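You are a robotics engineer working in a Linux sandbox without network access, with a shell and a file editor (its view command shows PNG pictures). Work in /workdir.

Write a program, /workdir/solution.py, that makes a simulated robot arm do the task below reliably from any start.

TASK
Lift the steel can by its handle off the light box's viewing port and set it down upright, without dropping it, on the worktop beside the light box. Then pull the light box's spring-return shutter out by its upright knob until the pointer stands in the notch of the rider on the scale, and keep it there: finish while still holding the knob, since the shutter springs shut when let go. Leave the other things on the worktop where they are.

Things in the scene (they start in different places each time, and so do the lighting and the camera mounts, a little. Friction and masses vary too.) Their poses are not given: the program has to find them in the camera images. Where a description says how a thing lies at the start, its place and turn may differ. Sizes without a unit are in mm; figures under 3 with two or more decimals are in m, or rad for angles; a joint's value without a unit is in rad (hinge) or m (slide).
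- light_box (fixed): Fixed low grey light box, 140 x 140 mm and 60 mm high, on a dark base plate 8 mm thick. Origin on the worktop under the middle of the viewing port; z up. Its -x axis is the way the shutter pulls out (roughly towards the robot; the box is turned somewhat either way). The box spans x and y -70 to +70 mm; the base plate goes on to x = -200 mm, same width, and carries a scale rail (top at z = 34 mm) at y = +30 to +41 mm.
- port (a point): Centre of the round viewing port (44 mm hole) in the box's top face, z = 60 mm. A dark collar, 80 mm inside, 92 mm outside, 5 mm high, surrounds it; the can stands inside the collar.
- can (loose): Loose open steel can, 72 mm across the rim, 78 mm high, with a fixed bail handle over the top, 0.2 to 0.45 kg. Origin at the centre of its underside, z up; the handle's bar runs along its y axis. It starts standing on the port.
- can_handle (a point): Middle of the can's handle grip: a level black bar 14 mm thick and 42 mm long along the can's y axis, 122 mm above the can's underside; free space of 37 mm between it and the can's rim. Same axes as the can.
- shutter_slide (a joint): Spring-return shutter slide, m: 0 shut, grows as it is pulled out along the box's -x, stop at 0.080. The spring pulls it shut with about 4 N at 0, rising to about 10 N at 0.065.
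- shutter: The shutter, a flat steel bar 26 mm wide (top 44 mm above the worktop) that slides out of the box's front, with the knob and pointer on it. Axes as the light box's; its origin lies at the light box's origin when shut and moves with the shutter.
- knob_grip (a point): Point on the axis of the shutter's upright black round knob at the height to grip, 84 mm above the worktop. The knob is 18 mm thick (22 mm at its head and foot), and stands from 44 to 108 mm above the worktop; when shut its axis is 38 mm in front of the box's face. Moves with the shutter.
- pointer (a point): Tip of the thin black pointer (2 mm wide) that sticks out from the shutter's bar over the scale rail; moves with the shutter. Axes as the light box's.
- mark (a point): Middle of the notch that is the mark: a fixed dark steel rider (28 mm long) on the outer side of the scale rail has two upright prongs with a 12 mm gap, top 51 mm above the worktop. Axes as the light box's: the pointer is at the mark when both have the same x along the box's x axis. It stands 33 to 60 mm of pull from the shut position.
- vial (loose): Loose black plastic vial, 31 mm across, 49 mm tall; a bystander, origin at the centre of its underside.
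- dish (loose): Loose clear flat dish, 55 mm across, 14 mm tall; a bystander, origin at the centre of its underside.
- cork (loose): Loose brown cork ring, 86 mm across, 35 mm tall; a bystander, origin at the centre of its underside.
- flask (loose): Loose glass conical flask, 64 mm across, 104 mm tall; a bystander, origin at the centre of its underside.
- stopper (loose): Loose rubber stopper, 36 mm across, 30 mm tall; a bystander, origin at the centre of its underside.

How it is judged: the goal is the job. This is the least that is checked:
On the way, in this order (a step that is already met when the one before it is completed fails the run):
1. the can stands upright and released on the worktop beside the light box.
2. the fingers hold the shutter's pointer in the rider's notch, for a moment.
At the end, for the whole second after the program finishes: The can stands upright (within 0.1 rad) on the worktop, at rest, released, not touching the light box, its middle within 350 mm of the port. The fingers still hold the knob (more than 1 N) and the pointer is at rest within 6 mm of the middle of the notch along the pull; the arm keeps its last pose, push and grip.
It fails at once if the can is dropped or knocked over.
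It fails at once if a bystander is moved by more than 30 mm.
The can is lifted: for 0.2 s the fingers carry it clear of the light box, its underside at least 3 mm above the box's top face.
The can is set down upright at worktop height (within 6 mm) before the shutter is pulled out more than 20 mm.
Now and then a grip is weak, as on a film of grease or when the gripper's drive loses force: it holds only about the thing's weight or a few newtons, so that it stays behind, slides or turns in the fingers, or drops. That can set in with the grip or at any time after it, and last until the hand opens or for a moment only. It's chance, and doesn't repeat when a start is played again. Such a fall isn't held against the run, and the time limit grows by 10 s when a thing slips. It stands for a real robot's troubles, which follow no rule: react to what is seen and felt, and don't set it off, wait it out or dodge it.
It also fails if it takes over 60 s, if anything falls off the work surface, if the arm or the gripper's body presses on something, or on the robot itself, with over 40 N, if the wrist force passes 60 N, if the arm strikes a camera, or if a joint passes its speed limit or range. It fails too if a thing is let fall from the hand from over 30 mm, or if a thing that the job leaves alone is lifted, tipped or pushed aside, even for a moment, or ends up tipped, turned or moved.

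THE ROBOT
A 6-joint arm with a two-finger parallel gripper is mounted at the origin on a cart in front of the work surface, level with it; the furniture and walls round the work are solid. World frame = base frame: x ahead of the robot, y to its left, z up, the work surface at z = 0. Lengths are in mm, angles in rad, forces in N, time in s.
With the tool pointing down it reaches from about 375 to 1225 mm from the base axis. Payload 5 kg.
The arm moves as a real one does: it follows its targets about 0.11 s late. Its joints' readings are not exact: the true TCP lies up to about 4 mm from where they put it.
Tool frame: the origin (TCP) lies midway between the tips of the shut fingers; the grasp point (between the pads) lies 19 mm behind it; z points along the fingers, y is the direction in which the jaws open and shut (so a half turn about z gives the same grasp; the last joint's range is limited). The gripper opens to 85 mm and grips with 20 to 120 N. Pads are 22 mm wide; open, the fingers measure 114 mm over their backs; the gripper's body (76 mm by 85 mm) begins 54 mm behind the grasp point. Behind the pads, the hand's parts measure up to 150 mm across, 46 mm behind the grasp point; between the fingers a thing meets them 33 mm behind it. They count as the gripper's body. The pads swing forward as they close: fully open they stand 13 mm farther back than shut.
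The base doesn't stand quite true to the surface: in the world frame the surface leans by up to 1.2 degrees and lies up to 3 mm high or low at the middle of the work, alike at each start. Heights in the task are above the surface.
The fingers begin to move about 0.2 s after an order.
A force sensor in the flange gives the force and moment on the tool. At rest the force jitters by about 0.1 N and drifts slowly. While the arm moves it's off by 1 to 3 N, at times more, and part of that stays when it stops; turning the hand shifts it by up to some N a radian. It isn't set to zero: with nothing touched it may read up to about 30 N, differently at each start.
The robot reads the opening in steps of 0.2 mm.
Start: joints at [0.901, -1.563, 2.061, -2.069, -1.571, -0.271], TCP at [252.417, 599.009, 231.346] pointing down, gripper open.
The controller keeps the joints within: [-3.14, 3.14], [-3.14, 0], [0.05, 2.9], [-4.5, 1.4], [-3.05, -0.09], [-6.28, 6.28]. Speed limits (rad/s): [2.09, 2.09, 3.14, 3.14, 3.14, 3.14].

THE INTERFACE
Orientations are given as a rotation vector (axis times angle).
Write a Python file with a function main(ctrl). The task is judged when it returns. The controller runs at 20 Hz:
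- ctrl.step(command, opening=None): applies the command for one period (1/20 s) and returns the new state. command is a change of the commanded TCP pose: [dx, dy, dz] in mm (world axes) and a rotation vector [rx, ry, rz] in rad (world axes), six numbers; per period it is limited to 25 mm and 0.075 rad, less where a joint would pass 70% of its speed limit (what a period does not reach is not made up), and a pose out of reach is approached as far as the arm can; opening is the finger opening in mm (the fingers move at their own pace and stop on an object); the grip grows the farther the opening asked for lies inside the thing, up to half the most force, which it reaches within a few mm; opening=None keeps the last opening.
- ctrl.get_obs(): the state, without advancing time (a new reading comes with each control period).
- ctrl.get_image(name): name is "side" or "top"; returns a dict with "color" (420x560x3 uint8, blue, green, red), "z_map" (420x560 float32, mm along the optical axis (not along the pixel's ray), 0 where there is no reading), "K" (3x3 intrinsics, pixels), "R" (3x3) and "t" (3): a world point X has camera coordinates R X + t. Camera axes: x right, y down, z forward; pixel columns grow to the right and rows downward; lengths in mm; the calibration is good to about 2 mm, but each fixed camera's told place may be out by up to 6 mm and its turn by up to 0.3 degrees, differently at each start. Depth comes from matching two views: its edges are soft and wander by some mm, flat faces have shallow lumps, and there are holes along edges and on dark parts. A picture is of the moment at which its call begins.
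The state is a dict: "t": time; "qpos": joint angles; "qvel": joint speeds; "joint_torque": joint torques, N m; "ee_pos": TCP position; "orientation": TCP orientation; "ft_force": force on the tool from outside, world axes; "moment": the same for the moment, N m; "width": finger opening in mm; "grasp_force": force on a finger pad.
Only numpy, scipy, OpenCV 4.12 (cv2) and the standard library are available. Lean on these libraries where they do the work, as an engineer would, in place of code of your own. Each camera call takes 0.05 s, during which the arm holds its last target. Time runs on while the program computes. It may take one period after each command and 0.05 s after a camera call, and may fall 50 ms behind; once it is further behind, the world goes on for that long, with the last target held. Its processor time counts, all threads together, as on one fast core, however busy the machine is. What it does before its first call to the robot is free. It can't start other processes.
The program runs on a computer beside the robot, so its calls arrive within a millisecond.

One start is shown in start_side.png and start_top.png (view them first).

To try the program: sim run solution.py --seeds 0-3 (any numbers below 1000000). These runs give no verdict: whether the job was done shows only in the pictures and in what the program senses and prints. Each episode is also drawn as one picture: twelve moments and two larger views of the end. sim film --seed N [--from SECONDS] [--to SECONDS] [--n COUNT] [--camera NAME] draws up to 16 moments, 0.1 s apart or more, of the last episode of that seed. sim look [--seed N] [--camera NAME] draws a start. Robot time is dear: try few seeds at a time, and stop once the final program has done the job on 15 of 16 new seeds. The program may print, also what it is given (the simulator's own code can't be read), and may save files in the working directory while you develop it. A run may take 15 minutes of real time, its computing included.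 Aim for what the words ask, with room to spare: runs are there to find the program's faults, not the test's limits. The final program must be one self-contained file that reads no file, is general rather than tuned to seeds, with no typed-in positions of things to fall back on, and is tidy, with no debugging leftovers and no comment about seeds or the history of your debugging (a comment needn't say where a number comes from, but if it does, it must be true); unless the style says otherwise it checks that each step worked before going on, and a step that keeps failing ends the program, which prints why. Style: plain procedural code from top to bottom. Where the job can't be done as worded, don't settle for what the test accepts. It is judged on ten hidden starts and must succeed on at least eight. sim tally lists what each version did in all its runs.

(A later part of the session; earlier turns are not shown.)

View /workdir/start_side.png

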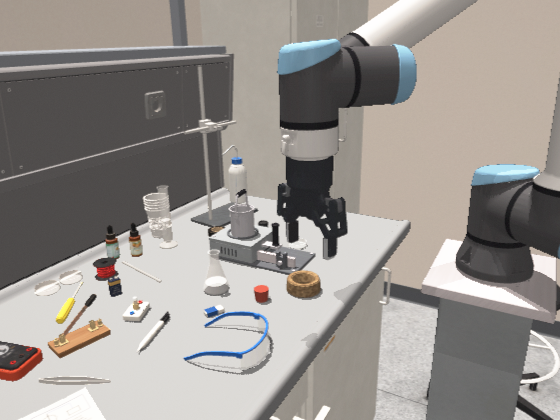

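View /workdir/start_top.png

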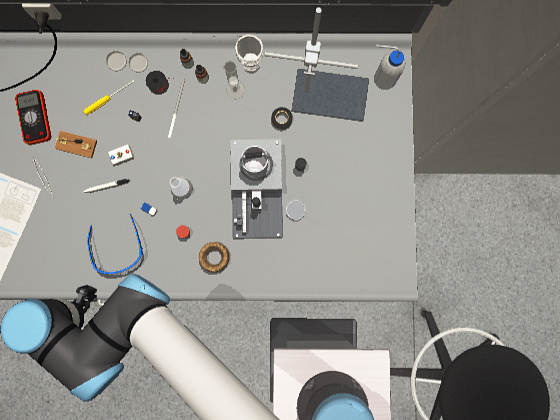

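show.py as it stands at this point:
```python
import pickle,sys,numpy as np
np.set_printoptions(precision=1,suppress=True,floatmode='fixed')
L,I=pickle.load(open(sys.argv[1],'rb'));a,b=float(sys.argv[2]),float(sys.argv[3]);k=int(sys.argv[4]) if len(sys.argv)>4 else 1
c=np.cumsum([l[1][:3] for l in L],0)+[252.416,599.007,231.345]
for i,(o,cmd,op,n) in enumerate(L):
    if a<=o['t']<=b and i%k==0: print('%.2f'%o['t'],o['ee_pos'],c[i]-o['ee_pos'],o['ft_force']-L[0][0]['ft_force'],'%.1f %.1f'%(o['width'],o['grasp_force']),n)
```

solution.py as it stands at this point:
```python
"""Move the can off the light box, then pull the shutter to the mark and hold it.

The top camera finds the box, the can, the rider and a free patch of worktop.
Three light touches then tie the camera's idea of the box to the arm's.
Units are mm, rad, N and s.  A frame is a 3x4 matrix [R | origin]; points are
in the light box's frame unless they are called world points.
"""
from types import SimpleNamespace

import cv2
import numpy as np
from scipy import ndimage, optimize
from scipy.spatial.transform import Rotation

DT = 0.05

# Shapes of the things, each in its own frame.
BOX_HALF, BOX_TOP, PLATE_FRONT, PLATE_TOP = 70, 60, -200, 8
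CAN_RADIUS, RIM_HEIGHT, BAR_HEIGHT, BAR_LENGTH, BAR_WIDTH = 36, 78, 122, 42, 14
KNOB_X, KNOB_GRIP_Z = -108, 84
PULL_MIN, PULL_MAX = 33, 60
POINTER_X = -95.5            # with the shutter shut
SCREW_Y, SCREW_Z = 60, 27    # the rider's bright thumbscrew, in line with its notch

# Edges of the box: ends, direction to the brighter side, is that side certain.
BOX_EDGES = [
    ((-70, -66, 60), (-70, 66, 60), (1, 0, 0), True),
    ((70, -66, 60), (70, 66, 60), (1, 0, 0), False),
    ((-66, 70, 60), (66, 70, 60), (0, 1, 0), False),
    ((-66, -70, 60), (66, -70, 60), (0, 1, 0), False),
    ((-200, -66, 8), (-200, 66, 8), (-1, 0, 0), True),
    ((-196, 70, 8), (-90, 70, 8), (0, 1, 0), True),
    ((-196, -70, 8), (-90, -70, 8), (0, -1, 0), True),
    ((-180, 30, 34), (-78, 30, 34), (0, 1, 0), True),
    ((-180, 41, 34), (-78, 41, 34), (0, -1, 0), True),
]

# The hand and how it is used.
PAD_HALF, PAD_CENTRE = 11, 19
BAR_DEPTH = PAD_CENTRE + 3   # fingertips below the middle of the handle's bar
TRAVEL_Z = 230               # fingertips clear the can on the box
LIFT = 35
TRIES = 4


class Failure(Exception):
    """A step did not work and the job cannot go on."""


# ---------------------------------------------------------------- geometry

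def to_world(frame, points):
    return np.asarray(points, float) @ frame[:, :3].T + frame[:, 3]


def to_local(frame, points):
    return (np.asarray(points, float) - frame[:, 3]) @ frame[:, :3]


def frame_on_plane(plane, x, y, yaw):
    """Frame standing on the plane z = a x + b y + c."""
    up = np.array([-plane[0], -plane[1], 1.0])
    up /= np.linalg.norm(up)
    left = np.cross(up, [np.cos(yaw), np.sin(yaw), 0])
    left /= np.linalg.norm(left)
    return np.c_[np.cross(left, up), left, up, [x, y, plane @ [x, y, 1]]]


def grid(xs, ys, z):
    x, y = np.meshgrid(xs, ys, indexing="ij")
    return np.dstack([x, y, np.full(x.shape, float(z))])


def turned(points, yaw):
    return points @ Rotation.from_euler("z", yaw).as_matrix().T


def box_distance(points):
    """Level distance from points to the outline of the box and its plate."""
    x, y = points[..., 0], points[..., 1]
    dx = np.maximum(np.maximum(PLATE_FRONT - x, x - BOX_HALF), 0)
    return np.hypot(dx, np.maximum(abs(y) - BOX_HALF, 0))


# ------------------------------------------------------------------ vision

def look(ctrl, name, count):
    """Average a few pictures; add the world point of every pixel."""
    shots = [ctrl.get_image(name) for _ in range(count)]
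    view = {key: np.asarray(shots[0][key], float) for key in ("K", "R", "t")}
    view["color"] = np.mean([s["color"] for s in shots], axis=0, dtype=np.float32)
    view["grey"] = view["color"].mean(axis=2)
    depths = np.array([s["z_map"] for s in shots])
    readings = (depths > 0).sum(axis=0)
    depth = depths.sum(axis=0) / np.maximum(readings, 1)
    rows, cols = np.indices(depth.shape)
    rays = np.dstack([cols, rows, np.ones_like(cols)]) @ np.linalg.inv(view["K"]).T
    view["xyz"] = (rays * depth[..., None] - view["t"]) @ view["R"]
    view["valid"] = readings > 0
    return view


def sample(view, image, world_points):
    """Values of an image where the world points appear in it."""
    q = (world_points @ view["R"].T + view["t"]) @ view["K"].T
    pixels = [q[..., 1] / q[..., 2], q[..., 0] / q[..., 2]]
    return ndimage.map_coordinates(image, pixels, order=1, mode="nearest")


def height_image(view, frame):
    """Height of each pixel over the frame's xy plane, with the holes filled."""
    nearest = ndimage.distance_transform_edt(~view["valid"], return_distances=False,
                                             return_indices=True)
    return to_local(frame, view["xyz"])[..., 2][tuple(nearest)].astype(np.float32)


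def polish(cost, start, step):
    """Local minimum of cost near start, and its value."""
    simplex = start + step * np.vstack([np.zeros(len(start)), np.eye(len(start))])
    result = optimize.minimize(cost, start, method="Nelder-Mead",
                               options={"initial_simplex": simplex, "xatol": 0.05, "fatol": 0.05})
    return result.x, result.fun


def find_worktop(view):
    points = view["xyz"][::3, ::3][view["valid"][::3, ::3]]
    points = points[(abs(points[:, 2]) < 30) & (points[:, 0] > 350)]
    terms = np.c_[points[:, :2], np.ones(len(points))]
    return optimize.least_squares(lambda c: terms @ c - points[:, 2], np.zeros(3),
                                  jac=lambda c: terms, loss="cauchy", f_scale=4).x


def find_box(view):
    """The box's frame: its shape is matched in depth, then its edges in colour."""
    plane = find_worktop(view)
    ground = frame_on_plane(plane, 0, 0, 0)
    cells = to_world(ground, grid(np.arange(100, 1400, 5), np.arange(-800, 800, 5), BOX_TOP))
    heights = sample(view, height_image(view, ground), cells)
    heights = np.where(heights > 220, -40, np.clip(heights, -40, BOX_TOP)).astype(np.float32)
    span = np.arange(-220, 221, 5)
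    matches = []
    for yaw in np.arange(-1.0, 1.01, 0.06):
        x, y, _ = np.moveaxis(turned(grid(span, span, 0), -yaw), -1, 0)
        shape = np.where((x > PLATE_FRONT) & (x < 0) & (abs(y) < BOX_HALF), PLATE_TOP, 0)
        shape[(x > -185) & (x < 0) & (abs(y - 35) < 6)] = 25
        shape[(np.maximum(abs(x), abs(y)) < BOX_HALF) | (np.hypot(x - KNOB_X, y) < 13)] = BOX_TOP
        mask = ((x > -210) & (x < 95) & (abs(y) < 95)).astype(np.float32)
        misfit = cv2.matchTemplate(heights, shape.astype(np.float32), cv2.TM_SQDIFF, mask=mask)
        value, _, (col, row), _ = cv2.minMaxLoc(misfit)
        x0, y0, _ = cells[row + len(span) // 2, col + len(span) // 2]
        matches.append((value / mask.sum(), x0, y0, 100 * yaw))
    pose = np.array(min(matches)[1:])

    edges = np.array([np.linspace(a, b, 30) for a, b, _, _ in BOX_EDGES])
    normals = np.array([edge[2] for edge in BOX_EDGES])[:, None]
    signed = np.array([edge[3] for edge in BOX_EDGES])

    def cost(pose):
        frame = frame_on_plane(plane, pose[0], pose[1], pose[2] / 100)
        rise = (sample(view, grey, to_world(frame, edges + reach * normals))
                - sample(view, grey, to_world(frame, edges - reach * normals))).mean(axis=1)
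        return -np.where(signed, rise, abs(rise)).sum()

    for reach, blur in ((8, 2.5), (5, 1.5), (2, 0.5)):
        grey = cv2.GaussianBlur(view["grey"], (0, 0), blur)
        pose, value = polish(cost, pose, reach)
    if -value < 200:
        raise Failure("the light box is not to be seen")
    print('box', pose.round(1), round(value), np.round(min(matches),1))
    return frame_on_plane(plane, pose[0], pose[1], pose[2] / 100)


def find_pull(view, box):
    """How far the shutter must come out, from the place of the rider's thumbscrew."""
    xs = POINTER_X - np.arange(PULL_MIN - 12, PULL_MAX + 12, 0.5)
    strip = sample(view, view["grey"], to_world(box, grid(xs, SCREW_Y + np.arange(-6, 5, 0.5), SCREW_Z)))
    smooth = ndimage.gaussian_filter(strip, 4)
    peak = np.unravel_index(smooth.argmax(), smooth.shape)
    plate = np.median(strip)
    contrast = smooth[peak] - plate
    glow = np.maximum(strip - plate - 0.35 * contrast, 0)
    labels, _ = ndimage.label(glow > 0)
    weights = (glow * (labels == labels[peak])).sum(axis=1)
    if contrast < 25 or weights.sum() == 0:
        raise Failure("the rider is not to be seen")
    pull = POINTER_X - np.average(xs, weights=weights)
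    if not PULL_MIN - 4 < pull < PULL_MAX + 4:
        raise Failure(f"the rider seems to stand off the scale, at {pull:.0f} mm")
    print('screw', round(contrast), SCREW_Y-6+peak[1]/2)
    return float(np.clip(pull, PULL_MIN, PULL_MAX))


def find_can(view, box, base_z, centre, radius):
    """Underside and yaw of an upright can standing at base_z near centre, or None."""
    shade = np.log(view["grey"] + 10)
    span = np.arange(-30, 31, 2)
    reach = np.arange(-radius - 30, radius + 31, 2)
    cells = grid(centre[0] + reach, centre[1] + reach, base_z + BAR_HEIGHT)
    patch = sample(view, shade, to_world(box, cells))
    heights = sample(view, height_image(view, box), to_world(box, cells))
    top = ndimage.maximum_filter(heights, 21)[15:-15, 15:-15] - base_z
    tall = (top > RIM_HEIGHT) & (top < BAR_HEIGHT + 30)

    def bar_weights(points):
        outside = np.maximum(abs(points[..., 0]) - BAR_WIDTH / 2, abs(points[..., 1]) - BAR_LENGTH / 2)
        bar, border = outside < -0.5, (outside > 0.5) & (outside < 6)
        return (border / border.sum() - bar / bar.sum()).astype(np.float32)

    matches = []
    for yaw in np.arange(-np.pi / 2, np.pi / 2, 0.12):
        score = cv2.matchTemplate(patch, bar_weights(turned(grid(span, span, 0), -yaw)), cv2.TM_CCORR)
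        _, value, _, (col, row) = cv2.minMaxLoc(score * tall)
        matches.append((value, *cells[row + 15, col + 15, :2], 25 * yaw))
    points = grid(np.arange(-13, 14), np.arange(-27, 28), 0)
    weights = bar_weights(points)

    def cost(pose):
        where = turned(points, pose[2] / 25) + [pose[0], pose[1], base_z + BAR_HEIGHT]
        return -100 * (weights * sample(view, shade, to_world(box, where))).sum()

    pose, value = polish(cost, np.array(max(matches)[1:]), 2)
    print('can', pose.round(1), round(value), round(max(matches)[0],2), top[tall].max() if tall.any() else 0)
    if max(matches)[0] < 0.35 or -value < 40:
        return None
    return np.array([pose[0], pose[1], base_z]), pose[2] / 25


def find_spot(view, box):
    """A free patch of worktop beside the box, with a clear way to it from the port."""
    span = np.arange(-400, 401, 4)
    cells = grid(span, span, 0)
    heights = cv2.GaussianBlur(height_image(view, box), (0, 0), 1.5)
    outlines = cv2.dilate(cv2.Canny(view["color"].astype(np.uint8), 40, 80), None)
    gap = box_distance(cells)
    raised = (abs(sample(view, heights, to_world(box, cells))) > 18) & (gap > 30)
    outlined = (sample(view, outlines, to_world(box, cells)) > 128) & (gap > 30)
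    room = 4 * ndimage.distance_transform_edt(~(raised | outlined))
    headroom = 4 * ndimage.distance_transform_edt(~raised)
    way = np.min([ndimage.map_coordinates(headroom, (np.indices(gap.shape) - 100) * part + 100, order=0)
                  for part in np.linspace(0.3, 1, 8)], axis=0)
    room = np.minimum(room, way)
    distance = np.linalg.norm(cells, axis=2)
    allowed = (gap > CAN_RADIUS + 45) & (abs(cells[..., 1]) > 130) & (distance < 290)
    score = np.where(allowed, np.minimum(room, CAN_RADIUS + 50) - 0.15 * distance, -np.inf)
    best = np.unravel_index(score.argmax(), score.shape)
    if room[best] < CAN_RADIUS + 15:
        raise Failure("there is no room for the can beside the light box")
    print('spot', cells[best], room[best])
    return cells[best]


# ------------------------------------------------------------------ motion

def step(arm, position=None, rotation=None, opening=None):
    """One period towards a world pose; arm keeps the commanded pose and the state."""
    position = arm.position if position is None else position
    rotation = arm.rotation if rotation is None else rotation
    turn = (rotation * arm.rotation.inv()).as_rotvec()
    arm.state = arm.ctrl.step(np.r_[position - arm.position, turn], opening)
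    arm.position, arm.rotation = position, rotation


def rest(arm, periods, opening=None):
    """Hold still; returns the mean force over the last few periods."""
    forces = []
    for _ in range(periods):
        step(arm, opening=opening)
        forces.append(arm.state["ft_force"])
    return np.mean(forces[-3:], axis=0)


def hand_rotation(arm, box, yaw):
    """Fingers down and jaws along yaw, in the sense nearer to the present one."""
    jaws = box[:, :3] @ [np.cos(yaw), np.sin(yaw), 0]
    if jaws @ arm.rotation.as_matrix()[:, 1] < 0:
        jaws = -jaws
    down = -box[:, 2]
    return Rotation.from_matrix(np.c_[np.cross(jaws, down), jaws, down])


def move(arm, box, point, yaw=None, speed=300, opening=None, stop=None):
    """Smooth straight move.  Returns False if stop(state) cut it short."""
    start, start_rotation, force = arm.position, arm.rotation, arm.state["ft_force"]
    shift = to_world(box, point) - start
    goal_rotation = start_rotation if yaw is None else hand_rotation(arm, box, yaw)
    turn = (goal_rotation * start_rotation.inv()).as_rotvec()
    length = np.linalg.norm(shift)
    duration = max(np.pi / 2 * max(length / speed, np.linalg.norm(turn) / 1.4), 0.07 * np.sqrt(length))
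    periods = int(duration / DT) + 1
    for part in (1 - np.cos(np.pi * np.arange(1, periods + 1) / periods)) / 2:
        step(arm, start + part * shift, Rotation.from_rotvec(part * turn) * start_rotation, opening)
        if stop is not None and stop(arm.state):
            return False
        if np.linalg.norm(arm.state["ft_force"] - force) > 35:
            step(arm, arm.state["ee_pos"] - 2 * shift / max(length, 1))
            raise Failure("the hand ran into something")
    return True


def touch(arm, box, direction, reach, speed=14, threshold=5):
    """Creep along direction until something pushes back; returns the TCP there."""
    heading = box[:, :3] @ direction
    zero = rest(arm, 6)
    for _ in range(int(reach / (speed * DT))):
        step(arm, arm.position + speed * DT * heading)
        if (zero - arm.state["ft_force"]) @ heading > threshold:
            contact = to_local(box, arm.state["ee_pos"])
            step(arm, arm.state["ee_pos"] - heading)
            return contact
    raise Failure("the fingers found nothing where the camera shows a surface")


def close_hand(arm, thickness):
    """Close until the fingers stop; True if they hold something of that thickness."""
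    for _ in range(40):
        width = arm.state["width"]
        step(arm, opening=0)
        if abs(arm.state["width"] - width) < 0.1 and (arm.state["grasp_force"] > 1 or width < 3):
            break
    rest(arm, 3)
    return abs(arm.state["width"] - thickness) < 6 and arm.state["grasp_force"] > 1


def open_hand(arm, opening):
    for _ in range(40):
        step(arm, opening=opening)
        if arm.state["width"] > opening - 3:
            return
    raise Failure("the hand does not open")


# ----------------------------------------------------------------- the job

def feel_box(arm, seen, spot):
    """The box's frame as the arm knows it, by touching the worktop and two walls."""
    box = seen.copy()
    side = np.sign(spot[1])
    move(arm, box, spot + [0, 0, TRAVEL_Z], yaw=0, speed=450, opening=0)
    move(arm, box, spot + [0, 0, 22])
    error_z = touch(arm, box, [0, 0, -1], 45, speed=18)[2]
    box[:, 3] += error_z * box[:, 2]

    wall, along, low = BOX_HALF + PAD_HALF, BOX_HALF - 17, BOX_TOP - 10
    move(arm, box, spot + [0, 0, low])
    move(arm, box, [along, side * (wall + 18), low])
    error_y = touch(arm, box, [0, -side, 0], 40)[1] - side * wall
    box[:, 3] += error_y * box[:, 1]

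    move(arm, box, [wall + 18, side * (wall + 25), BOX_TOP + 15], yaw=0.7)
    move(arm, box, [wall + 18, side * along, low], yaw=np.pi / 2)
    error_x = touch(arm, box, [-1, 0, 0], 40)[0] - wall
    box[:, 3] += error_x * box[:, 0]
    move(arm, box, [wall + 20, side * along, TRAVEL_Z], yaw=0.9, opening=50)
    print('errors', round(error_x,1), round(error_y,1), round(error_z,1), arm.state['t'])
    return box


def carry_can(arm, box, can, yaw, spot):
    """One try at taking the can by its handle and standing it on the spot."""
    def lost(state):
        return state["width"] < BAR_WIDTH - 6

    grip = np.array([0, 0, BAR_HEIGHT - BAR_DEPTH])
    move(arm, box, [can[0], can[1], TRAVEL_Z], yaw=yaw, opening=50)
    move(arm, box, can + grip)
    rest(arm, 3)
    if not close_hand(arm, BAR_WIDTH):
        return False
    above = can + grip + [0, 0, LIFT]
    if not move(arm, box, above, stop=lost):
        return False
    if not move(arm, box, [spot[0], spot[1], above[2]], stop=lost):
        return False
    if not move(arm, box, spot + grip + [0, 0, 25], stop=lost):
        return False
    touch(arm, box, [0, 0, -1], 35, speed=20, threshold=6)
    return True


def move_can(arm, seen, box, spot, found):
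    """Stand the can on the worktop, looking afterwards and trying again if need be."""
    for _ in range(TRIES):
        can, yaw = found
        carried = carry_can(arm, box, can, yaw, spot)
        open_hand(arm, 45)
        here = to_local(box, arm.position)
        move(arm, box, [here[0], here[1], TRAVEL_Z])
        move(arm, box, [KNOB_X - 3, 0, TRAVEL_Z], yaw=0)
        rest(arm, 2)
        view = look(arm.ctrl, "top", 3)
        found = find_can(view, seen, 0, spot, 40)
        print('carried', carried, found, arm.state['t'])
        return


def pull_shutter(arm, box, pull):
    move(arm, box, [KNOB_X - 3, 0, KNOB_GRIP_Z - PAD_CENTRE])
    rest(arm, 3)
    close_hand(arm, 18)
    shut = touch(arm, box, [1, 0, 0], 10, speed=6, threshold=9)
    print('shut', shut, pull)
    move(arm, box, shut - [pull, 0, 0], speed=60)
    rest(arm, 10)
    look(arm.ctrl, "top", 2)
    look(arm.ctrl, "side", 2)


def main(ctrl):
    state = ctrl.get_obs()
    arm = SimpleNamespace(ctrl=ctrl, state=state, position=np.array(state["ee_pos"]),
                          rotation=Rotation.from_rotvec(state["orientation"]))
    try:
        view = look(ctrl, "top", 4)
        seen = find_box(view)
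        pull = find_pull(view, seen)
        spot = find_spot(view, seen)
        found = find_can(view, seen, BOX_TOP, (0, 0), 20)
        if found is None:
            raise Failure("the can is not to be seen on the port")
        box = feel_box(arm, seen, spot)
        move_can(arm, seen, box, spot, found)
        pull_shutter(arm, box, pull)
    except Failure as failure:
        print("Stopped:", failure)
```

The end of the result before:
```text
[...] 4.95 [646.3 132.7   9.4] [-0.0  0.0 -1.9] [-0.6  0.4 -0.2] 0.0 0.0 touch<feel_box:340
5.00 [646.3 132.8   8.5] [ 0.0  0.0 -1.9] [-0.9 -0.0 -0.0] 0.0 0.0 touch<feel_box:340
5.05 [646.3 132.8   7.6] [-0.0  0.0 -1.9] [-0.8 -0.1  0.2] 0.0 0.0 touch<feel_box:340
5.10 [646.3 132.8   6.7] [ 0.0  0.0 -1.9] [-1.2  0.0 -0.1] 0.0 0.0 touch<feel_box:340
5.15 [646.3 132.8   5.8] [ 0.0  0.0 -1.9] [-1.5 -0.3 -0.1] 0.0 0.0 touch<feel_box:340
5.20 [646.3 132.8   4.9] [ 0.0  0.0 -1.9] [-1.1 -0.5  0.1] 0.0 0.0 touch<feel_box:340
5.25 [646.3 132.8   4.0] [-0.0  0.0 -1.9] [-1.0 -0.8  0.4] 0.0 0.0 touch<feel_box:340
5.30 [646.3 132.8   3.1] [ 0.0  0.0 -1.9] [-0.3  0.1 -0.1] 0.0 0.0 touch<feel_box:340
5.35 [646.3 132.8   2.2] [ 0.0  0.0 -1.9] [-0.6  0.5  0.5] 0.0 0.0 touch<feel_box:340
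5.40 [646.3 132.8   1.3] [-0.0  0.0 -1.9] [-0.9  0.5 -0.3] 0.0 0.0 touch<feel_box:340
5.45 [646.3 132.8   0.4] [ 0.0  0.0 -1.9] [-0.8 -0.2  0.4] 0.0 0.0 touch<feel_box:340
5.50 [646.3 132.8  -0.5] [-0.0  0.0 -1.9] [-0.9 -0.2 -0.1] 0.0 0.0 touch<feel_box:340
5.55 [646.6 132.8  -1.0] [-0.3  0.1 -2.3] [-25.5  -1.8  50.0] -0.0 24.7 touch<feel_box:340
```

```bash
cd /workdir; python3 - <<'E'
s=open('solution.py').read()
s=s.replace("speed=14, threshold=5","speed=5, threshold=4")
s=s.replace('''step(arm, arm.state["ee_pos"] - heading)''','''step(arm, arm.state["ee_pos"] - back * heading)''').replace("threshold=4):","threshold=4, back=3):")
s=s.replace('''    move(arm, box, spot + [0, 0, 22])
    error_z = touch(arm, box, [0, 0, -1], 45, speed=18)[2]''','''    level = to_world(box, spot) * [1, 1, 0]
    move(arm, box, to_local(box, level + [0, 0, 12]))
    error_z = touch(arm, box, [0, 0, -1], 26, speed=4)[2]''')
s=s.replace('''    if not move(arm, box, spot + grip + [0, 0, 25], stop=lost):
        return False
    touch(arm, box, [0, 0, -1], 35, speed=20, threshold=6)''','''    if not move(arm, box, spot + grip + [0, 0, 6], stop=lost):
        return False
    print('down', touch(arm, box, [0, 0, -1], 15, speed=5, threshold=10, back=0)-grip)''')
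s=s.replace("speed=6, threshold=9)","speed=4, threshold=9, back=0)")
open('solution.py','w').write(s)
E
cat solution.py wrap.txt > dev.py; sim run dev.py --seeds 0
```

```text
seed 0: ran (29.43 s, 0.63 s of it while the program computed)
  peaks (forces smoothed over 0.04 s; joint_speed as a share of its limit): {'wrist_N': 12.93, 'joint_speed': 0.46}
  printed:
    box [602.  -12.5 -29.6] -591 [ 99.9 599.9 -10.6 -28. ]
    screw 113 60.5
    spot [  0. 152.   0.] 124.06449935416659
    can [ 2.8 -0.4  8.5] -128 1.21 105.50215
    errors -0.6 -2.1 3.9 20.3833
    Stopped: the fingers found nothing where the camera shows a surface
    data/run_92241295.pkl
seed 0 drawn, picture: /workdir/pics/film_10_0.png
1 run
```

```bash
cd /workdir; f=data/run_92241295.pkl; python3 show.py $f 0 22 | grep -B5 -A5 -E "touch<" | awk '{print}' > /tmp/o; python3 show.py $f 0 22 | awk '{if(p~/^touch/ && $NF!~/^touch/){for(i=NR-7;i<NR;i++)print a[i];n=5} if(n>0){print;n--} a[NR]=$0;p=$NF}'; python3 show.py $f 22 24.2 1;  python3 show.py $f 24.2 30 3
```

View /workdir/pics/film_10_0.png

```text
7.48 [646.4 133.0   0.2] [ 0.0  0.0 -0.4] [-0.2  0.2 -0.1] 0.0 0.0 touch<feel_box:341
7.53 [646.4 133.0   0.0] [ 0.0  0.0 -0.4] [-0.1  0.3  0.0] 0.0 0.0 touch<feel_box:341
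7.58 [646.4 133.0  -0.2] [ 0.0  0.0 -0.4] [ 0.1  0.3 -0.0] 0.0 0.0 touch<feel_box:341
7.63 [646.4 133.0  -0.4] [ 0.0  0.0 -0.4] [-0.1  0.4  0.0] 0.0 0.0 touch<feel_box:341
7.68 [646.4 133.0  -0.6] [ 0.0  0.0 -0.4] [-0.5  0.4  1.3] 0.0 0.7 touch<feel_box:341
7.73 [646.4 133.0  -0.7] [-0.1  0.0 -0.5] [-5.7  0.2 11.3] -0.0 5.6 touch<feel_box:341
7.78 [646.4 133.0  -0.6] [-0.0 -0.0  2.9] [-5.2  0.7  8.7] -0.0 4.7 touch<feel_box:341
7.83 [646.2 133.0   0.2] [ 0.2 -0.0  3.3] [-0.4  0.5 -0.2] 0.0 0.0 move<feel_box:345
7.88 [646.3 132.9   1.8] [ 0.1 -0.0  5.0] [-0.3  0.3 -0.0] 0.0 0.0 move<feel_box:345
7.93 [646.3 132.9   4.0] [ 0.1 -0.1  8.0] [-0.3  1.0 -1.2] 0.0 0.0 move<feel_box:345
7.98 [646.2 132.8   7.5] [ 0.2 -0.1 11.1] [-1.2 -0.1 -1.3] 0.0 0.0 move<feel_box:345
8.03 [646.1 132.8  12.4] [ 0.2 -0.1 13.4] [-0.4 -0.1 -1.6] 0.0 0.0 move<feel_box:345
13.13 [675.9  48.1  48.6] [-0.1 -0.5 -0.0] [-0.3  0.5  0.3] 0.0 0.0 touch<feel_box:347
13.18 [675.9  47.8  48.6] [-0.1 -0.5 -0.0] [-0.2  0.7  0.1] 0.0 0.0 touch<feel_box:347
13.23 [675.8  47.6  48.6] [-0.1 -0.5 -0.0] [-0.2  0.5 -0.1] 0.0 0.0 touch<feel_box:347
13.28 [675.7  47.4  48.6] [-0.1 -0.5 -0.0] [-0.5 -0.0 -0.2] 0.0 0.0 touch<feel_box:347
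13.33 [675.6  47.1  48.6] [-0.1 -0.5 -0.0] [-0.8  0.2 -0.2] 0.0 0.0 touch<feel_box:347
13.38 [675.6  47.0  48.6] [-0.2 -0.6 -0.0] [ 0.9  4.2 -0.8] 0.0 2.1 touch<feel_box:347
13.43 [675.6  47.1  48.6] [0.9 2.7 0.0] [ 0.1  3.2 -0.5] 0.0 1.7 touch<feel_box:347
13.48 [675.9  47.9  48.6] [1.1 2.0 0.3] [-1.5  0.6 -0.1] 0.0 0.0 move<feel_box:350
13.53 [676.4  49.0  48.7] [2.0 1.2 0.9] [-1.1  1.3 -0.6] 0.0 0.0 move<feel_box:350
13.58 [677.2  49.6  49.0] [3.5 0.8 1.7] [-0.9 -0.1 -0.4] 0.0 0.0 move<feel_box:350
13.63 [678.7  50.1  49.7] [5.1 0.8 2.6] [-1.9 -0.5 -1.3] 0.0 0.0 move<feel_box:350
13.68 [681.0  50.5  50.9] [6.7 1.0 3.4] [-1.2  0.2 -0.4] 0.0 0.0 move<feel_box:350
19.13 [694.7  11.9  48.3] [-0.5  0.1  0.0] [-5.8 -5.4 -0.3] 0.0 0.0 touch<feel_box:352
19.18 [694.5  11.9  48.3] [-0.5  0.1  0.0] [-6.4 -5.2 -0.1] 0.0 0.0 touch<feel_box:352
19.23 [694.2  12.0  48.3] [-0.5  0.1  0.0] [-6.2 -4.7 -0.0] 0.0 0.0 touch<feel_box:352
19.28 [694.0  12.1  48.3] [-0.5  0.1  0.0] [-6.3 -5.0 -0.4] 0.0 0.0 touch<feel_box:352
19.33 [693.8  12.2  48.3] [-0.5  0.1  0.0] [-6.6 -5.1 -0.8] 0.0 0.0 touch<feel_box:352
19.38 [693.6  12.2  48.4] [-0.6  0.2 -0.0] [-1.7 -6.0 -5.0] 0.0 2.5 touch<feel_box:352
19.43 [693.7  12.2  48.4] [ 2.8 -0.9 -0.0] [-2.1 -6.0 -4.8] 0.0 2.4 touch<feel_box:352
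19.48 [694.4  11.9  48.3] [ 2.2 -0.7  1.3] [-6.9 -5.0 -0.9] 0.0 0.0 move<feel_box:354
19.53 [695.5  11.6  48.8] [ 1.4 -0.4  4.4] [-6.0 -4.9 -0.9] 0.0 0.0 move<feel_box:354
19.58 [696.1  11.3  50.6] [ 1.3 -0.4  8.6] [-5.8 -4.5 -1.8] 0.0 0.0 move<feel_box:354
19.63 [696.6  11.2  54.1] [ 1.6 -0.5 13.2] [-7.2 -3.9 -1.7] 0.0 0.0 move<feel_box:354
19.68 [697.1  11.0  59.9] [ 1.9 -0.7 17.5] [-7.0 -4.3 -2.5] 6.0 0.0 move<feel_box:354
22.03 [603.0 -17.1 157.9] [ 0.0 -0.0  0.0] [-2.5  0.0  0.7] 50.0 0.0 close_hand<carry_can:368
22.08 [603.1 -17.1 157.9] [ 0.0 -0.0  0.0] [-2.6 -0.0  0.7] 50.0 0.0 close_hand<carry_can:368
22.13 [603.1 -17.1 157.9] [ 0.0 -0.0  0.0] [-2.6 -0.0  0.4] 44.2 0.0 close_hand<carry_can:368
22.18 [603.1 -17.1 157.9] [ 0.0 -0.0  0.0] [-2.6  0.0  0.4] 36.9 0.0 close_hand<carry_can:368
22.23 [603.1 -17.1 157.9] [ 0.0 -0.0  0.0] [-2.8  0.0  0.5] 29.3 0.0 close_hand<carry_can:368
22.28 [603.1 -17.1 157.9] [ 0.0 -0.0  0.0] [-2.5 -0.0  0.4] 21.8 0.0 close_hand<carry_can:368
22.33 [603.1 -17.1 157.9] [ 0.0 -0.0  0.0] [-3.2 -0.1  0.8] 14.2 0.3 close_hand<carry_can:368
22.38 [603.0 -17.1 157.9] [ 0.0 -0.0  0.0] [-3.0 -0.0  0.6] 12.2 58.6 close_hand<carry_can:368
22.43 [603.0 -17.1 157.8] [ 0.0 -0.0  0.0] [-2.7  0.1  0.4] 12.2 58.5 close_hand<carry_can:368
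22.48 [603.0 -17.1 157.8] [ 0.0 -0.0  0.0] [-2.8 -0.1  0.3] 12.2 58.5 rest<close_hand:320
22.53 [603.0 -17.1 157.8] [ 0.0 -0.0  0.0] [-2.8 -0.4  0.2] 12.2 58.4 rest<close_hand:320
22.58 [603.0 -17.1 157.9] [ 0.0 -0.0  0.0] [-2.5  0.2  0.2] 12.2 58.5 rest<close_hand:320
22.63 [603.0 -17.1 157.9] [ 0.0 -0.0  1.1] [-2.2 -0.1 -1.4] 12.2 58.3 move<carry_can:371
22.68 [602.8 -17.0 158.1] [ 0.2 -0.1  3.8] [-2.6 -0.2 -3.6] 12.2 58.2 move<carry_can:371
22.73 [602.7 -17.0 159.5] [ 0.4 -0.2  7.1] [-2.7  0.1 -3.8] 12.2 58.2 move<carry_can:371
22.78 [602.6 -17.0 162.4] [ 0.4 -0.2 10.0] [-2.5 -0.2 -4.8] 12.2 58.2 move<carry_can:371
22.83 [602.6 -17.1 166.7] [ 0.4 -0.2 11.8] [-2.1  0.7 -4.4] 12.2 58.2 move<carry_can:371
22.88 [602.7 -17.1 171.9] [ 0.3 -0.2 12.2] [-2.0  0.9 -3.5] 12.2 58.2 move<carry_can:371
22.93 [602.8 -17.2 177.6] [ 0.2 -0.2 11.2] [-3.3  1.4 -3.0] 12.2 58.2 move<carry_can:371
22.98 [602.9 -17.3 183.0] [ 0.1 -0.1  8.8] [-3.8  0.2 -3.0] 12.2 58.2 move<carry_can:371
23.03 [603.0 -17.3 187.4] [ 0.0 -0.1  5.4] [-3.0 -0.1 -2.2] 12.2 58.2 move<carry_can:371
23.08 [603.1 -17.3 190.4] [0.3 1.0 2.5] [-2.7 -0.4 -1.9] 12.2 56.1 move<carry_can:373
23.13 [603.2 -16.8 191.9] [1.1 3.8 1.0] [-2.4 -0.8 -2.6] 12.4 52.9 move<carry_can:373
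23.18 [603.6 -15.2 192.5] [2.2 7.6 0.5] [-3.9 -1.0 -3.5] 12.4 52.4 move<carry_can:373
23.23 [604.5 -11.8 192.7] [ 3.4 11.6  0.4] [-3.2 -1.1 -2.7] 12.4 52.2 move<carry_can:373
23.28 [606.0  -6.6 192.7] [ 4.5 15.4  0.4] [-3.4 -2.2 -3.1] 12.4 52.0 move<carry_can:373
23.33 [608.0   0.5 192.8] [ 5.5 18.8  0.4] [-2.9 -1.3 -2.6] 12.4 51.7 move<carry_can:373
23.38 [610.5   9.2 192.9] [ 6.2 21.6  0.4] [-3.0 -1.7 -2.9] 12.4 51.5 move<carry_can:373
23.43 [613.4  19.3 193.0] [ 6.8 23.8  0.5] [-3.0 -0.8 -1.9] 12.4 51.4 move<carry_can:373
23.48 [616.7  30.6 193.0] [ 7.2 25.3  0.5] [-2.6 -0.6 -2.8] 12.4 51.4 move<carry_can:373
23.53 [620.1  42.6 193.2] [ 7.4 26.0  0.5] [-2.2  0.6 -4.1] 12.4 51.4 move<carry_can:373
23.58 [623.7  55.0 193.4] [ 7.4 25.9  0.5] [-1.2 -0.0 -2.6] 12.4 51.4 move<carry_can:373
23.63 [627.2  67.5 193.5] [ 7.1 25.0  0.5] [-1.7  0.5 -3.0] 12.4 51.4 move<carry_can:373
23.68 [630.6  79.6 193.6] [ 6.7 23.4  0.4] [-5.2  0.6 -2.6] 12.4 51.4 move<carry_can:373
23.73 [633.9  91.0 193.7] [ 6.0 21.0  0.4] [-2.3  0.3 -2.7] 12.4 51.4 move<carry_can:373
23.78 [636.8 101.3 193.8] [ 5.2 18.0  0.4] [-0.9  1.6 -2.1] 12.4 51.4 move<carry_can:373
23.83 [639.3 110.3 194.0] [ 4.2 14.5  0.3] [-0.9  1.0 -3.0] 12.4 51.3 move<carry_can:373
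23.88 [641.3 117.6 194.0] [ 3.1 10.5  0.3] [-1.9  1.1 -3.2] 12.4 51.0 move<carry_can:373
23.93 [642.8 123.0 194.0] [1.9 6.2 0.3] [-1.3  1.3 -3.4] 12.4 50.6 move<carry_can:373
23.98 [643.8 126.4 194.0] [ 1.0  2.7 -0.8] [-1.9  0.7 -2.7] 12.4 50.2 move<carry_can:375
24.03 [644.3 128.2 193.6] [ 0.5  1.1 -3.7] [-2.3  0.4 -2.5] 12.4 49.9 move<carry_can:375
24.08 [644.6 128.9 192.1] [ 0.2  0.4 -7.5] [-2.4 -0.0 -2.1] 12.4 49.9 move<carry_can:375
24.13 [644.8 129.2 188.8] [ -0.0   0.2 -11.3] [-2.3  0.2 -1.3] 12.4 49.9 move<carry_can:375
24.18 [644.9 129.3 183.8] [ -0.1   0.1 -14.7] [-2.4  0.0 -0.9] 12.4 49.9 move<carry_can:375
24.28 [644.9 129.4 168.8] [ -0.1   0.1 -19.0] [-1.7  0.3 -1.3] 12.4 49.9 move<carry_can:375
24.43 [644.8 129.7 140.5] [  0.1   0.2 -18.5] [-2.9 -0.6 -2.4] 12.4 49.9 move<carry_can:375
24.58 [644.6 129.9 116.2] [ 0.3  0.1 -9.7] [-2.3  0.0 -2.8] 12.4 49.9 move<carry_can:375
24.73 [644.4 130.0 105.8] [ 0.6 -0.0 -0.5] [-3.5 -0.1 -3.3] 12.4 49.9 rest<touch:303
24.88 [644.6 130.0 105.0] [ 0.3 -0.0  0.3] [-2.7  0.3 -2.6] 12.2 50.9 rest<touch:303
25.03 [644.7 130.0 105.0] [ 0.2 -0.0 -0.2] [-2.7  0.3 -2.8] 12.2 50.9 touch<carry_can:377
25.18 [644.7 130.0 104.3] [ 0.2 -0.0 -0.3] [-2.8  0.1 -3.1] 12.2 50.9 touch<carry_can:377
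25.33 [644.7 130.0 103.6] [ 0.2 -0.0 -0.3] [-2.9  0.3 -2.9] 12.2 50.9 touch<carry_can:377
25.48 [644.7 130.0 102.8] [ 0.2 -0.0 -0.3] [-2.4  0.2 -2.4] 12.2 50.9 touch<carry_can:377
25.63 [644.7 130.0 102.1] [ 0.2 -0.0 -0.3] [-2.5 -0.2 -2.4] 12.2 50.9 touch<carry_can:377
25.78 [644.8 130.1 101.5] [ 0.1 -0.0 -0.4] [-2.5  0.7  1.2] 12.2 51.2 touch<carry_can:377
25.93 [645.1 130.0 101.1] [-0.2  0.0 -0.8] [-3.8 -0.2  6.2] 12.2 51.9 touch<carry_can:377
26.08 [645.2 130.0 100.4] [-0.3  0.0 -0.8] [-4.1 -0.1  6.6] 12.2 52.8 touch<carry_can:377
26.23 [645.2 130.0  99.7] [-0.3  0.0 -0.9] [-4.1 -0.5  6.0] 12.2 53.6 touch<carry_can:377
26.38 [645.2 130.0  98.9] [-0.3  0.0 -0.9] [-4.5 -0.7  5.7] 12.2 54.5 touch<carry_can:377
26.53 [645.2 130.0  98.2] [-0.3  0.0 -0.9] [-4.2 -0.4  6.0] 12.2 55.5 touch<carry_can:377
26.68 [645.2 130.1  97.4] [-0.3  0.0 -0.9] [-4.5 -0.3  5.9] 12.2 56.4 touch<carry_can:377
26.83 [645.2 130.1  96.7] [-0.3  0.0 -0.9] [-4.4 -0.7  6.2] 12.2 57.3 touch<carry_can:377
26.98 [645.2 130.1  95.9] [-0.3  0.0 -0.9] [-4.5 -0.7  6.0] 12.2 58.3 touch<carry_can:377
27.13 [645.2 130.1  95.2] [-0.3  0.0 -0.9] [-3.7 -0.4  5.3] 12.4 52.4 touch<carry_can:377
27.28 [645.2 130.1  94.4] [-0.3  0.0 -0.8] [-3.4  0.0  5.2] 12.4 52.4 touch<carry_can:377
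27.43 [645.2 130.1  93.6] [-0.3  0.0 -0.8] [-3.3 -0.1  5.6] 12.4 52.4 touch<carry_can:377
27.58 [645.2 130.1  92.9] [-0.3  0.0 -0.8] [-3.7  0.2  5.8] 12.4 52.4 touch<carry_can:377
27.73 [645.2 130.1  92.1] [-0.3  0.0 -0.8] [-3.9 -0.0  5.3] 12.7 52.4 touch<carry_can:377
27.88 [645.2 130.1  91.4] [-0.3  0.0 -0.8] [-4.2  0.1  5.4] 12.7 52.4 touch<carry_can:377
```

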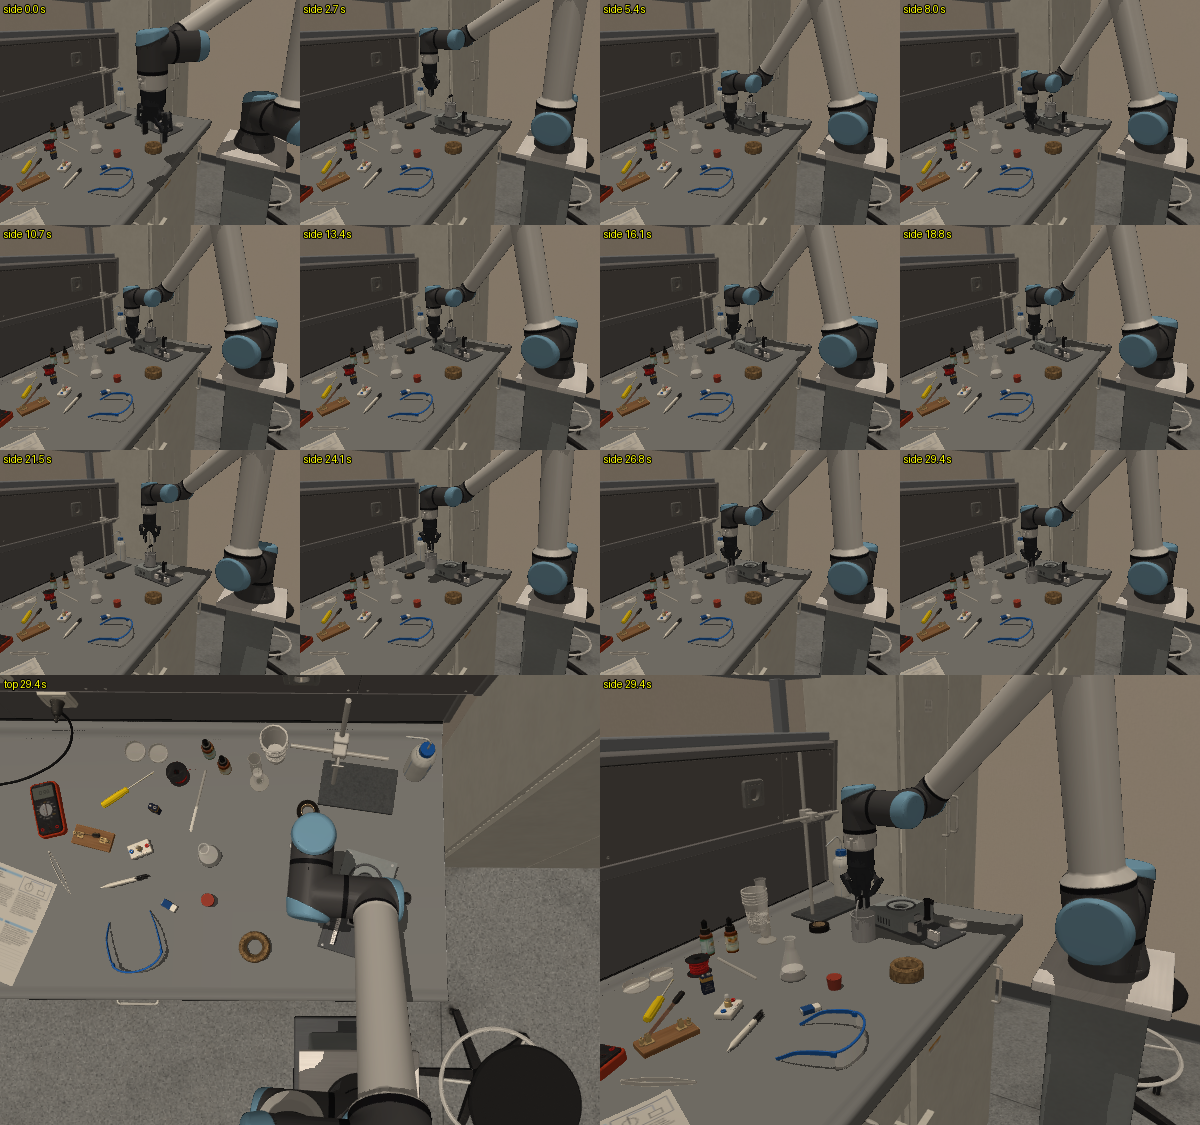

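```bash
cd /workdir; python3 - <<'E'
s=open('solution.py').read()
s=s[:s.index('def touch(')]
s+='''def touch(arm, box, direction, reach, speed, threshold=4.0, back=3.0):
    """Creep until something pushes back, then back off.  Returns the TCP at contact, or None."""
    heading = box[:, :3] @ direction
    zero = rest(arm, 5)
    for _ in range(int(reach / (speed * DT))):
        step(arm, arm.position + speed * DT * heading)
        if (zero - arm.state["ft_force"]) @ heading > threshold:
            contact = arm.state["ee_pos"]
            step(arm, arm.position + ((contact - arm.position) @ heading - back) * heading)
            return to_local(box, contact)
    return None


def close_hand(arm, thickness):
    """Close until the fingers stop; True if they firmly hold something of that thickness."""
    for _ in range(40):
        width = arm.state["width"]
        step(arm, opening=0)
        if abs(arm.state["width"] - width) < 0.1 and (arm.state["grasp_force"] > 1 or width < 3):
            break
    rest(arm, 2)
    return holding(arm.state, thickness)


def holding(state, thickness):
    return abs(state["width"] - thickness) < 5 and state["grasp_force"] > FIRM_GRIP


def open_hand(arm):
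    for _ in range(40):
        step(arm, opening=OPENING)
        if arm.state["width"] > OPENING - 3:
            return
    raise Failure("the hand does not open")


# ----------------------------------------------------------------- the job

def correct_frame(arm, box, direction, expected, reach, speed):
    """Touch a surface and shift the frame so that the surface lies where it was felt."""
    direction = np.array(direction, float)
    contact = touch(arm, box, direction, reach, speed)
    if contact is None:
        raise Failure("the fingers found nothing where the camera shows a surface")
    box[:, 3] += box[:, :3] @ direction * ((contact - expected) @ direction)
    print('err', round((contact - expected) @ abs(direction),1), arm.state['t'])


def feel_box(arm, seen, spot):
    """The box's frame as the arm knows it, by touching the worktop and two walls."""
    box = seen.copy()
    side = np.sign(spot[1])
    move(arm, box, spot + [0, 0, TRAVEL_Z], yaw=0, speed=450, opening=0)
    move(arm, box, to_local(box, to_world(box, spot) * [1, 1, 0] + [0, 0, 13]))
    correct_frame(arm, box, [0, 0, -1], spot, reach=28, speed=5.5)

    wall, along, low = BOX_HALF + PAD_HALF, BOX_HALF - 17, BOX_TOP - 10
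    move(arm, box, spot + [0, 0, low])
    move(arm, box, [along, side * (wall + 18), low])
    correct_frame(arm, box, [0, -side, 0], [0, side * wall, 0], reach=38, speed=10)

    move(arm, box, [wall + 18, side * (wall + 25), BOX_TOP + 15], yaw=0.7)
    move(arm, box, [wall + 18, side * along, low], yaw=np.pi / 2)
    correct_frame(arm, box, [-1, 0, 0], [wall, 0, 0], reach=38, speed=10)
    move(arm, box, [wall + 20, side * along, TRAVEL_Z], yaw=0.9)
    return box


def carry_can(arm, box, can, yaw, spot):
    """One try at taking the can by its handle and standing it on the spot."""
    def lost(state):
        return state["width"] < BAR_WIDTH - 7

    grip = np.array([0, 0, BAR_HEIGHT - BAR_DEPTH])
    move(arm, box, [can[0], can[1], TRAVEL_Z], yaw=yaw, opening=OPENING)
    move(arm, box, can + grip)
    rest(arm, 2)
    if not close_hand(arm, BAR_WIDTH):
        return False
    above = can + grip + [0, 0, LIFT]
    for point in (above, [spot[0], spot[1], above[2]], spot + grip + [0, 0, BAR_DEPTH + 3]):
        if not move(arm, box, point, stop=lost):
            return False
    contact = touch(arm, box, [0, 0, -1], BAR_DEPTH + 9, speed=9, threshold=3, back=-0.1)
    print('down', contact is not None and contact-grip, arm.state['t'])
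    return contact is not None


def move_can(arm, seen, box, spot, found):
    """Stand the can on the worktop; look afterwards and try again if it is not there."""
    for _ in range(TRIES):
        if not carry_can(arm, box, *found, spot):
            print("The grip on the can failed.")
        open_hand(arm)
        here = to_local(box, arm.position)
        move(arm, box, [here[0], here[1], TRAVEL_Z])
        move(arm, box, [KNOB_X, -np.sign(spot[1]) * 130, TRAVEL_Z], yaw=0, speed=450)
        view = look(arm.ctrl, "top", 3)
        found = find_can(view, seen, 0, spot, 160) or find_can(view, seen, BOX_TOP, (0, 0), 60)
        print('found', found, arm.state['t'])
        if found is None:
            raise Failure("the can is not standing upright anywhere in sight")
        if box_distance(found[0]) > CAN_RADIUS + 12:
            return
    raise Failure("the can keeps slipping from the fingers")


def slide_shutter(arm, box, goal_x, zero, stop=None):
    """Move the held knob along its slide, giving way to sideways forces."""
    start_x = to_local(box, arm.position)[0]
    periods = int(abs(goal_x - start_x) / (40 * DT)) + 4
    for part in (1 - np.cos(np.pi * np.arange(1, periods + 1) / periods)) / 2:
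        force = (arm.state["ft_force"] - zero) @ box[:, :3]
        point = to_local(box, arm.position) + np.clip(0.005 * (force - np.clip(force, -3, 3)), -0.2, 0.2)
        point[0] = start_x + part * (goal_x - start_x)
        step(arm, to_world(box, point))
        if stop is not None and stop(arm.state):
            return False
        if abs(force[0]) > 30:
            raise Failure("the shutter is jammed")
    return True


def pull_shutter(arm, box, pull):
    """Take the knob with one finger behind it, feel for the shut stop, and pull from there."""
    def slipped(state):
        return abs(state["width"] - width) > 1.5 or state["grasp_force"] < FIRM_GRIP

    # Gripping a little in front of the knob loads the spring rather than the hard stop.
    grip = np.array([KNOB_X - 3, 0, KNOB_GRIP_Z - PAD_CENTRE])
    move(arm, box, [grip[0], 0, TRAVEL_Z], yaw=0, opening=OPENING)
    for _ in range(TRIES):
        move(arm, box, grip)
        zero = rest(arm, 5)
        if close_hand(arm, KNOB_WIDTH):
            width = arm.state["width"]
            shut = touch(arm, box, [1, 0, 0], 8, speed=5, threshold=8, back=0.3)
            print('shut', shut, pull, width, arm.state['t'])
            if shut is not None and slide_shutter(arm, box, shut[0] - pull, zero, slipped):
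                spring = (rest(arm, 8) - zero) @ box[:, 0]
                error = to_local(box, arm.state["ee_pos"])[0] - (shut[0] - pull)
                print('spring', spring, error)
                if not slipped(arm.state) and spring > 2 and abs(error) < 1.5:
                    return
        print("The grip on the knob failed.")
        slide_shutter(arm, box, grip[0], zero)
        open_hand(arm)
    raise Failure("the fingers cannot hold the shutter at the mark")


def main(ctrl):
    state = ctrl.get_obs()
    arm = SimpleNamespace(ctrl=ctrl, state=state, position=np.array(state["ee_pos"]),
                          rotation=Rotation.from_rotvec(state["orientation"]))
    try:
        view = look(ctrl, "top", 4)
        seen = find_box(view)
        pull = find_pull(view, seen)
        spot = find_spot(view, seen)
        found = find_can(view, seen, BOX_TOP, (0, 0), 20)
        if found is None:
            raise Failure("the can is not to be seen on the port")
        box = feel_box(arm, seen, spot)
        move_can(arm, seen, box, spot, found)
        pull_shutter(arm, box, pull)
        print(f"Done: the can is on the worktop and the shutter is held {pull:.1f} mm out.")
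    except Failure as failure:
        print("Stopped:", failure)
'''
s=s.replace("KNOB_X, KNOB_GRIP_Z = -108, 84","KNOB_X, KNOB_GRIP_Z, KNOB_WIDTH = -108, 84, 18")
s=s.replace("LIFT = 35\n","LIFT = 35\nOPENING = 46\nFIRM_GRIP = 15\n")
s=s.replace("    tall = (top > RIM_HEIGHT) & (top < BAR_HEIGHT + 30)\n","""    tall = (top > RIM_HEIGHT + 8) & (top < BAR_HEIGHT + 30)
    if base_z == 0:
        tall &= box_distance(cells[15:-15, 15:-15]) > CAN_RADIUS - 8
""")
s=s.replace("""    print('can', pose""","""    angles = np.linspace(0, 2 * np.pi, 48, endpoint=False)
    circle = np.c_[np.cos(angles), np.sin(angles), np.zeros(48)]
    print('rim',[round(float(np.mean(sample(view, shade, to_world(box, r*circle+[pose[0],pose[1],base_z+RIM_HEIGHT])))),2) for r in range(26,46,3)])
    print('can', pose""")
open('solution.py','w').write(s)
E
cat solution.py wrap.txt > dev.py; sim run dev.py --seeds 0-3
```

```text
seed 0: ran (32.28 s, 0.83 s of it while the program computed)
  peaks (forces smoothed over 0.04 s; joint_speed as a share of its limit): {'wrist_N': 20.46, 'joint_speed': 0.46}
  printed:
    box [602.  -12.5 -29.6] -591 [ 99.9 599.9 -10.6 -28. ]
    screw 113 60.5
    spot [  0. 152.   0.] 124.06449935416659
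    rim [4.85, 4.96, 5.17, 5.24, 4.93, 4.92, 4.99]
    can [ 2.8 -0.4  8.5] -128 1.21 105.50215
    err 3.9 7.15
    err -2.2 10.75
    err -0.7 14.85
    down [-9.32136718e-02  1.51976563e+02 -2.61690463e-01] 23.0
    rim [4.96, 4.98, 5.19, 5.29, 4.97, 4.93, 4.96]
    can [  0.8 153.2   8.1] -119 1.15 112.53506
    found (array([  0.81100121, 153.16854948,   0.        ]), np.float64(0.32498697967216456)) 25.5
    shut [-1.07481104e+02 -9.55725578e-03  6.52921586e+01] 37.57904031928123 18.648 29.2833
    spring 8.347912340042186 0.7133216866974976
    Done: the can is on the worktop and the shutter is held 37.6 mm out.
    data/run_92242740.pkl
seed 1: ran (32.77 s, 0.88 s of it while the program computed)
  peaks (forces smoothed over 0.04 s; joint_speed as a share of its limit): {'wrist_N': 18.81, 'joint_speed': 0.46}
  printed:
    box [621.4  23.7  26.6] -514 [105.4 620.   24.3  26. ]
    screw 83 60.0
    spot [  0. 152.   0.] 157.83535725559088
    rim [4.58, 4.64, 5.0, 5.12, 4.79, 4.82, 4.87]
    can [ 0.5 -0.2  6.5] -120 1.18 109.30621
    err 0.3 6.8833
    err -11.9 11.4333
    err 3.6 15.0833
    down [ -0.17267326 152.04669353  -0.33835606] 23.2333
    rim [4.76, 4.76, 5.06, 5.19, 4.92, 4.95, 5.01]
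    can [ -0.6 151.2   6.8] -125 1.19 108.393265
    found (array([ -0.55880119, 151.18091754,   0.        ]), np.float64(0.27099118298471064)) 25.7333
    shut [-1.07995782e+02 -9.66124229e-02  6.52737482e+01] 50.56660965553442 18.426000000000002 29.425
    spring 8.849511274850625 0.5949932866483323
    Done: the can is on the worktop and the shutter is held 50.6 mm out.
    data/run_92242747.pkl
seed 2: ran (32.78 s, 0.78 s of it while the program computed)
  peaks (forces smoothed over 0.04 s; joint_speed as a share of its limit): {'wrist_N': 18.6, 'joint_speed': 0.46}
  printed:
    box [600.2   2.7 -24.5] -548 [100.4 594.7   4.4 -22. ]
    screw 107 60.5
    spot [  0. 152.   0.] 131.93938001976514
    rim [4.69, 4.85, 5.05, 5.16, 4.8, 4.8, 4.87]
    can [-0.7 -1.2  2.7] -109 1.05 105.28955
    err -8.1 7.1333
    err -5.2 11.0333
    err -1.1 15.1833
    down [-9.48223023e-02  1.51942831e+02 -3.00322155e-01] 23.4833
    rim [4.78, 4.81, 5.07, 5.22, 4.87, 4.87, 4.94]
    can [  0.3 151.6   2.6] -101 1.0 104.400986
    found (array([  0.31097632, 151.63131959,   0.        ]), np.float64(0.10267020599568503)) 25.9833
    shut [-1.07674140e+02 -2.18225266e-02  6.52968830e+01] 43.41317899144164 18.426000000000002 29.6333
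    spring 7.86498903091989 0.812518767429367
    Done: the can is on the worktop and the shutter is held 43.4 mm out.
    data/run_92242805.pkl
seed 3: ran (32.45 s, 0.85 s of it while the program computed)
  peaks (forces smoothed over 0.04 s; joint_speed as a share of its limit): {'wrist_N': 17.46, 'joint_speed': 0.46}
  printed:
    box [637.1 -69.2   4.9] -599 [117.8 634.9 -70.3   2. ]
    screw 100 60.5
    spot [  0. 152.   0.] 143.61058456812992
    rim [4.72, 4.88, 5.14, 5.22, 4.97, 4.93, 4.98]
    can [ 0.6 -0.  -3.2] -92 0.88 106.78531
    err -0.0 7.3917
    err 2.6 10.4917
    err 2.0 14.2917
    down [-8.66543676e-02  1.52013792e+02  6.57982501e-01] 22.7917
    rim [4.99, 4.98, 5.13, 5.21, 4.93, 5.08, 5.18]
    can [ -1.2 153.   -3.8] -71 0.67 104.970955
    found (array([ -1.20821014, 153.00895226,   0.        ]), np.float64(-0.1526292463825811)) 25.2917
    shut [-1.08068634e+02 -7.68164570e-02  6.52525758e+01] 57.058646346741654 18.87 28.95
    spring 9.456065367069765 0.6542828027331211
    Done: the can is on the worktop and the shutter is held 57.1 mm out.
    data/run_92242738.pkl
seed 0 drawn, picture: /workdir/pics/film_14_0.png
seed 1 drawn, picture: /workdir/pics/film_14_1.png
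seed 2 drawn, picture: /workdir/pics/film_14_2.png
seed 3 drawn, picture: /workdir/pics/film_14_3.png
4 run
```

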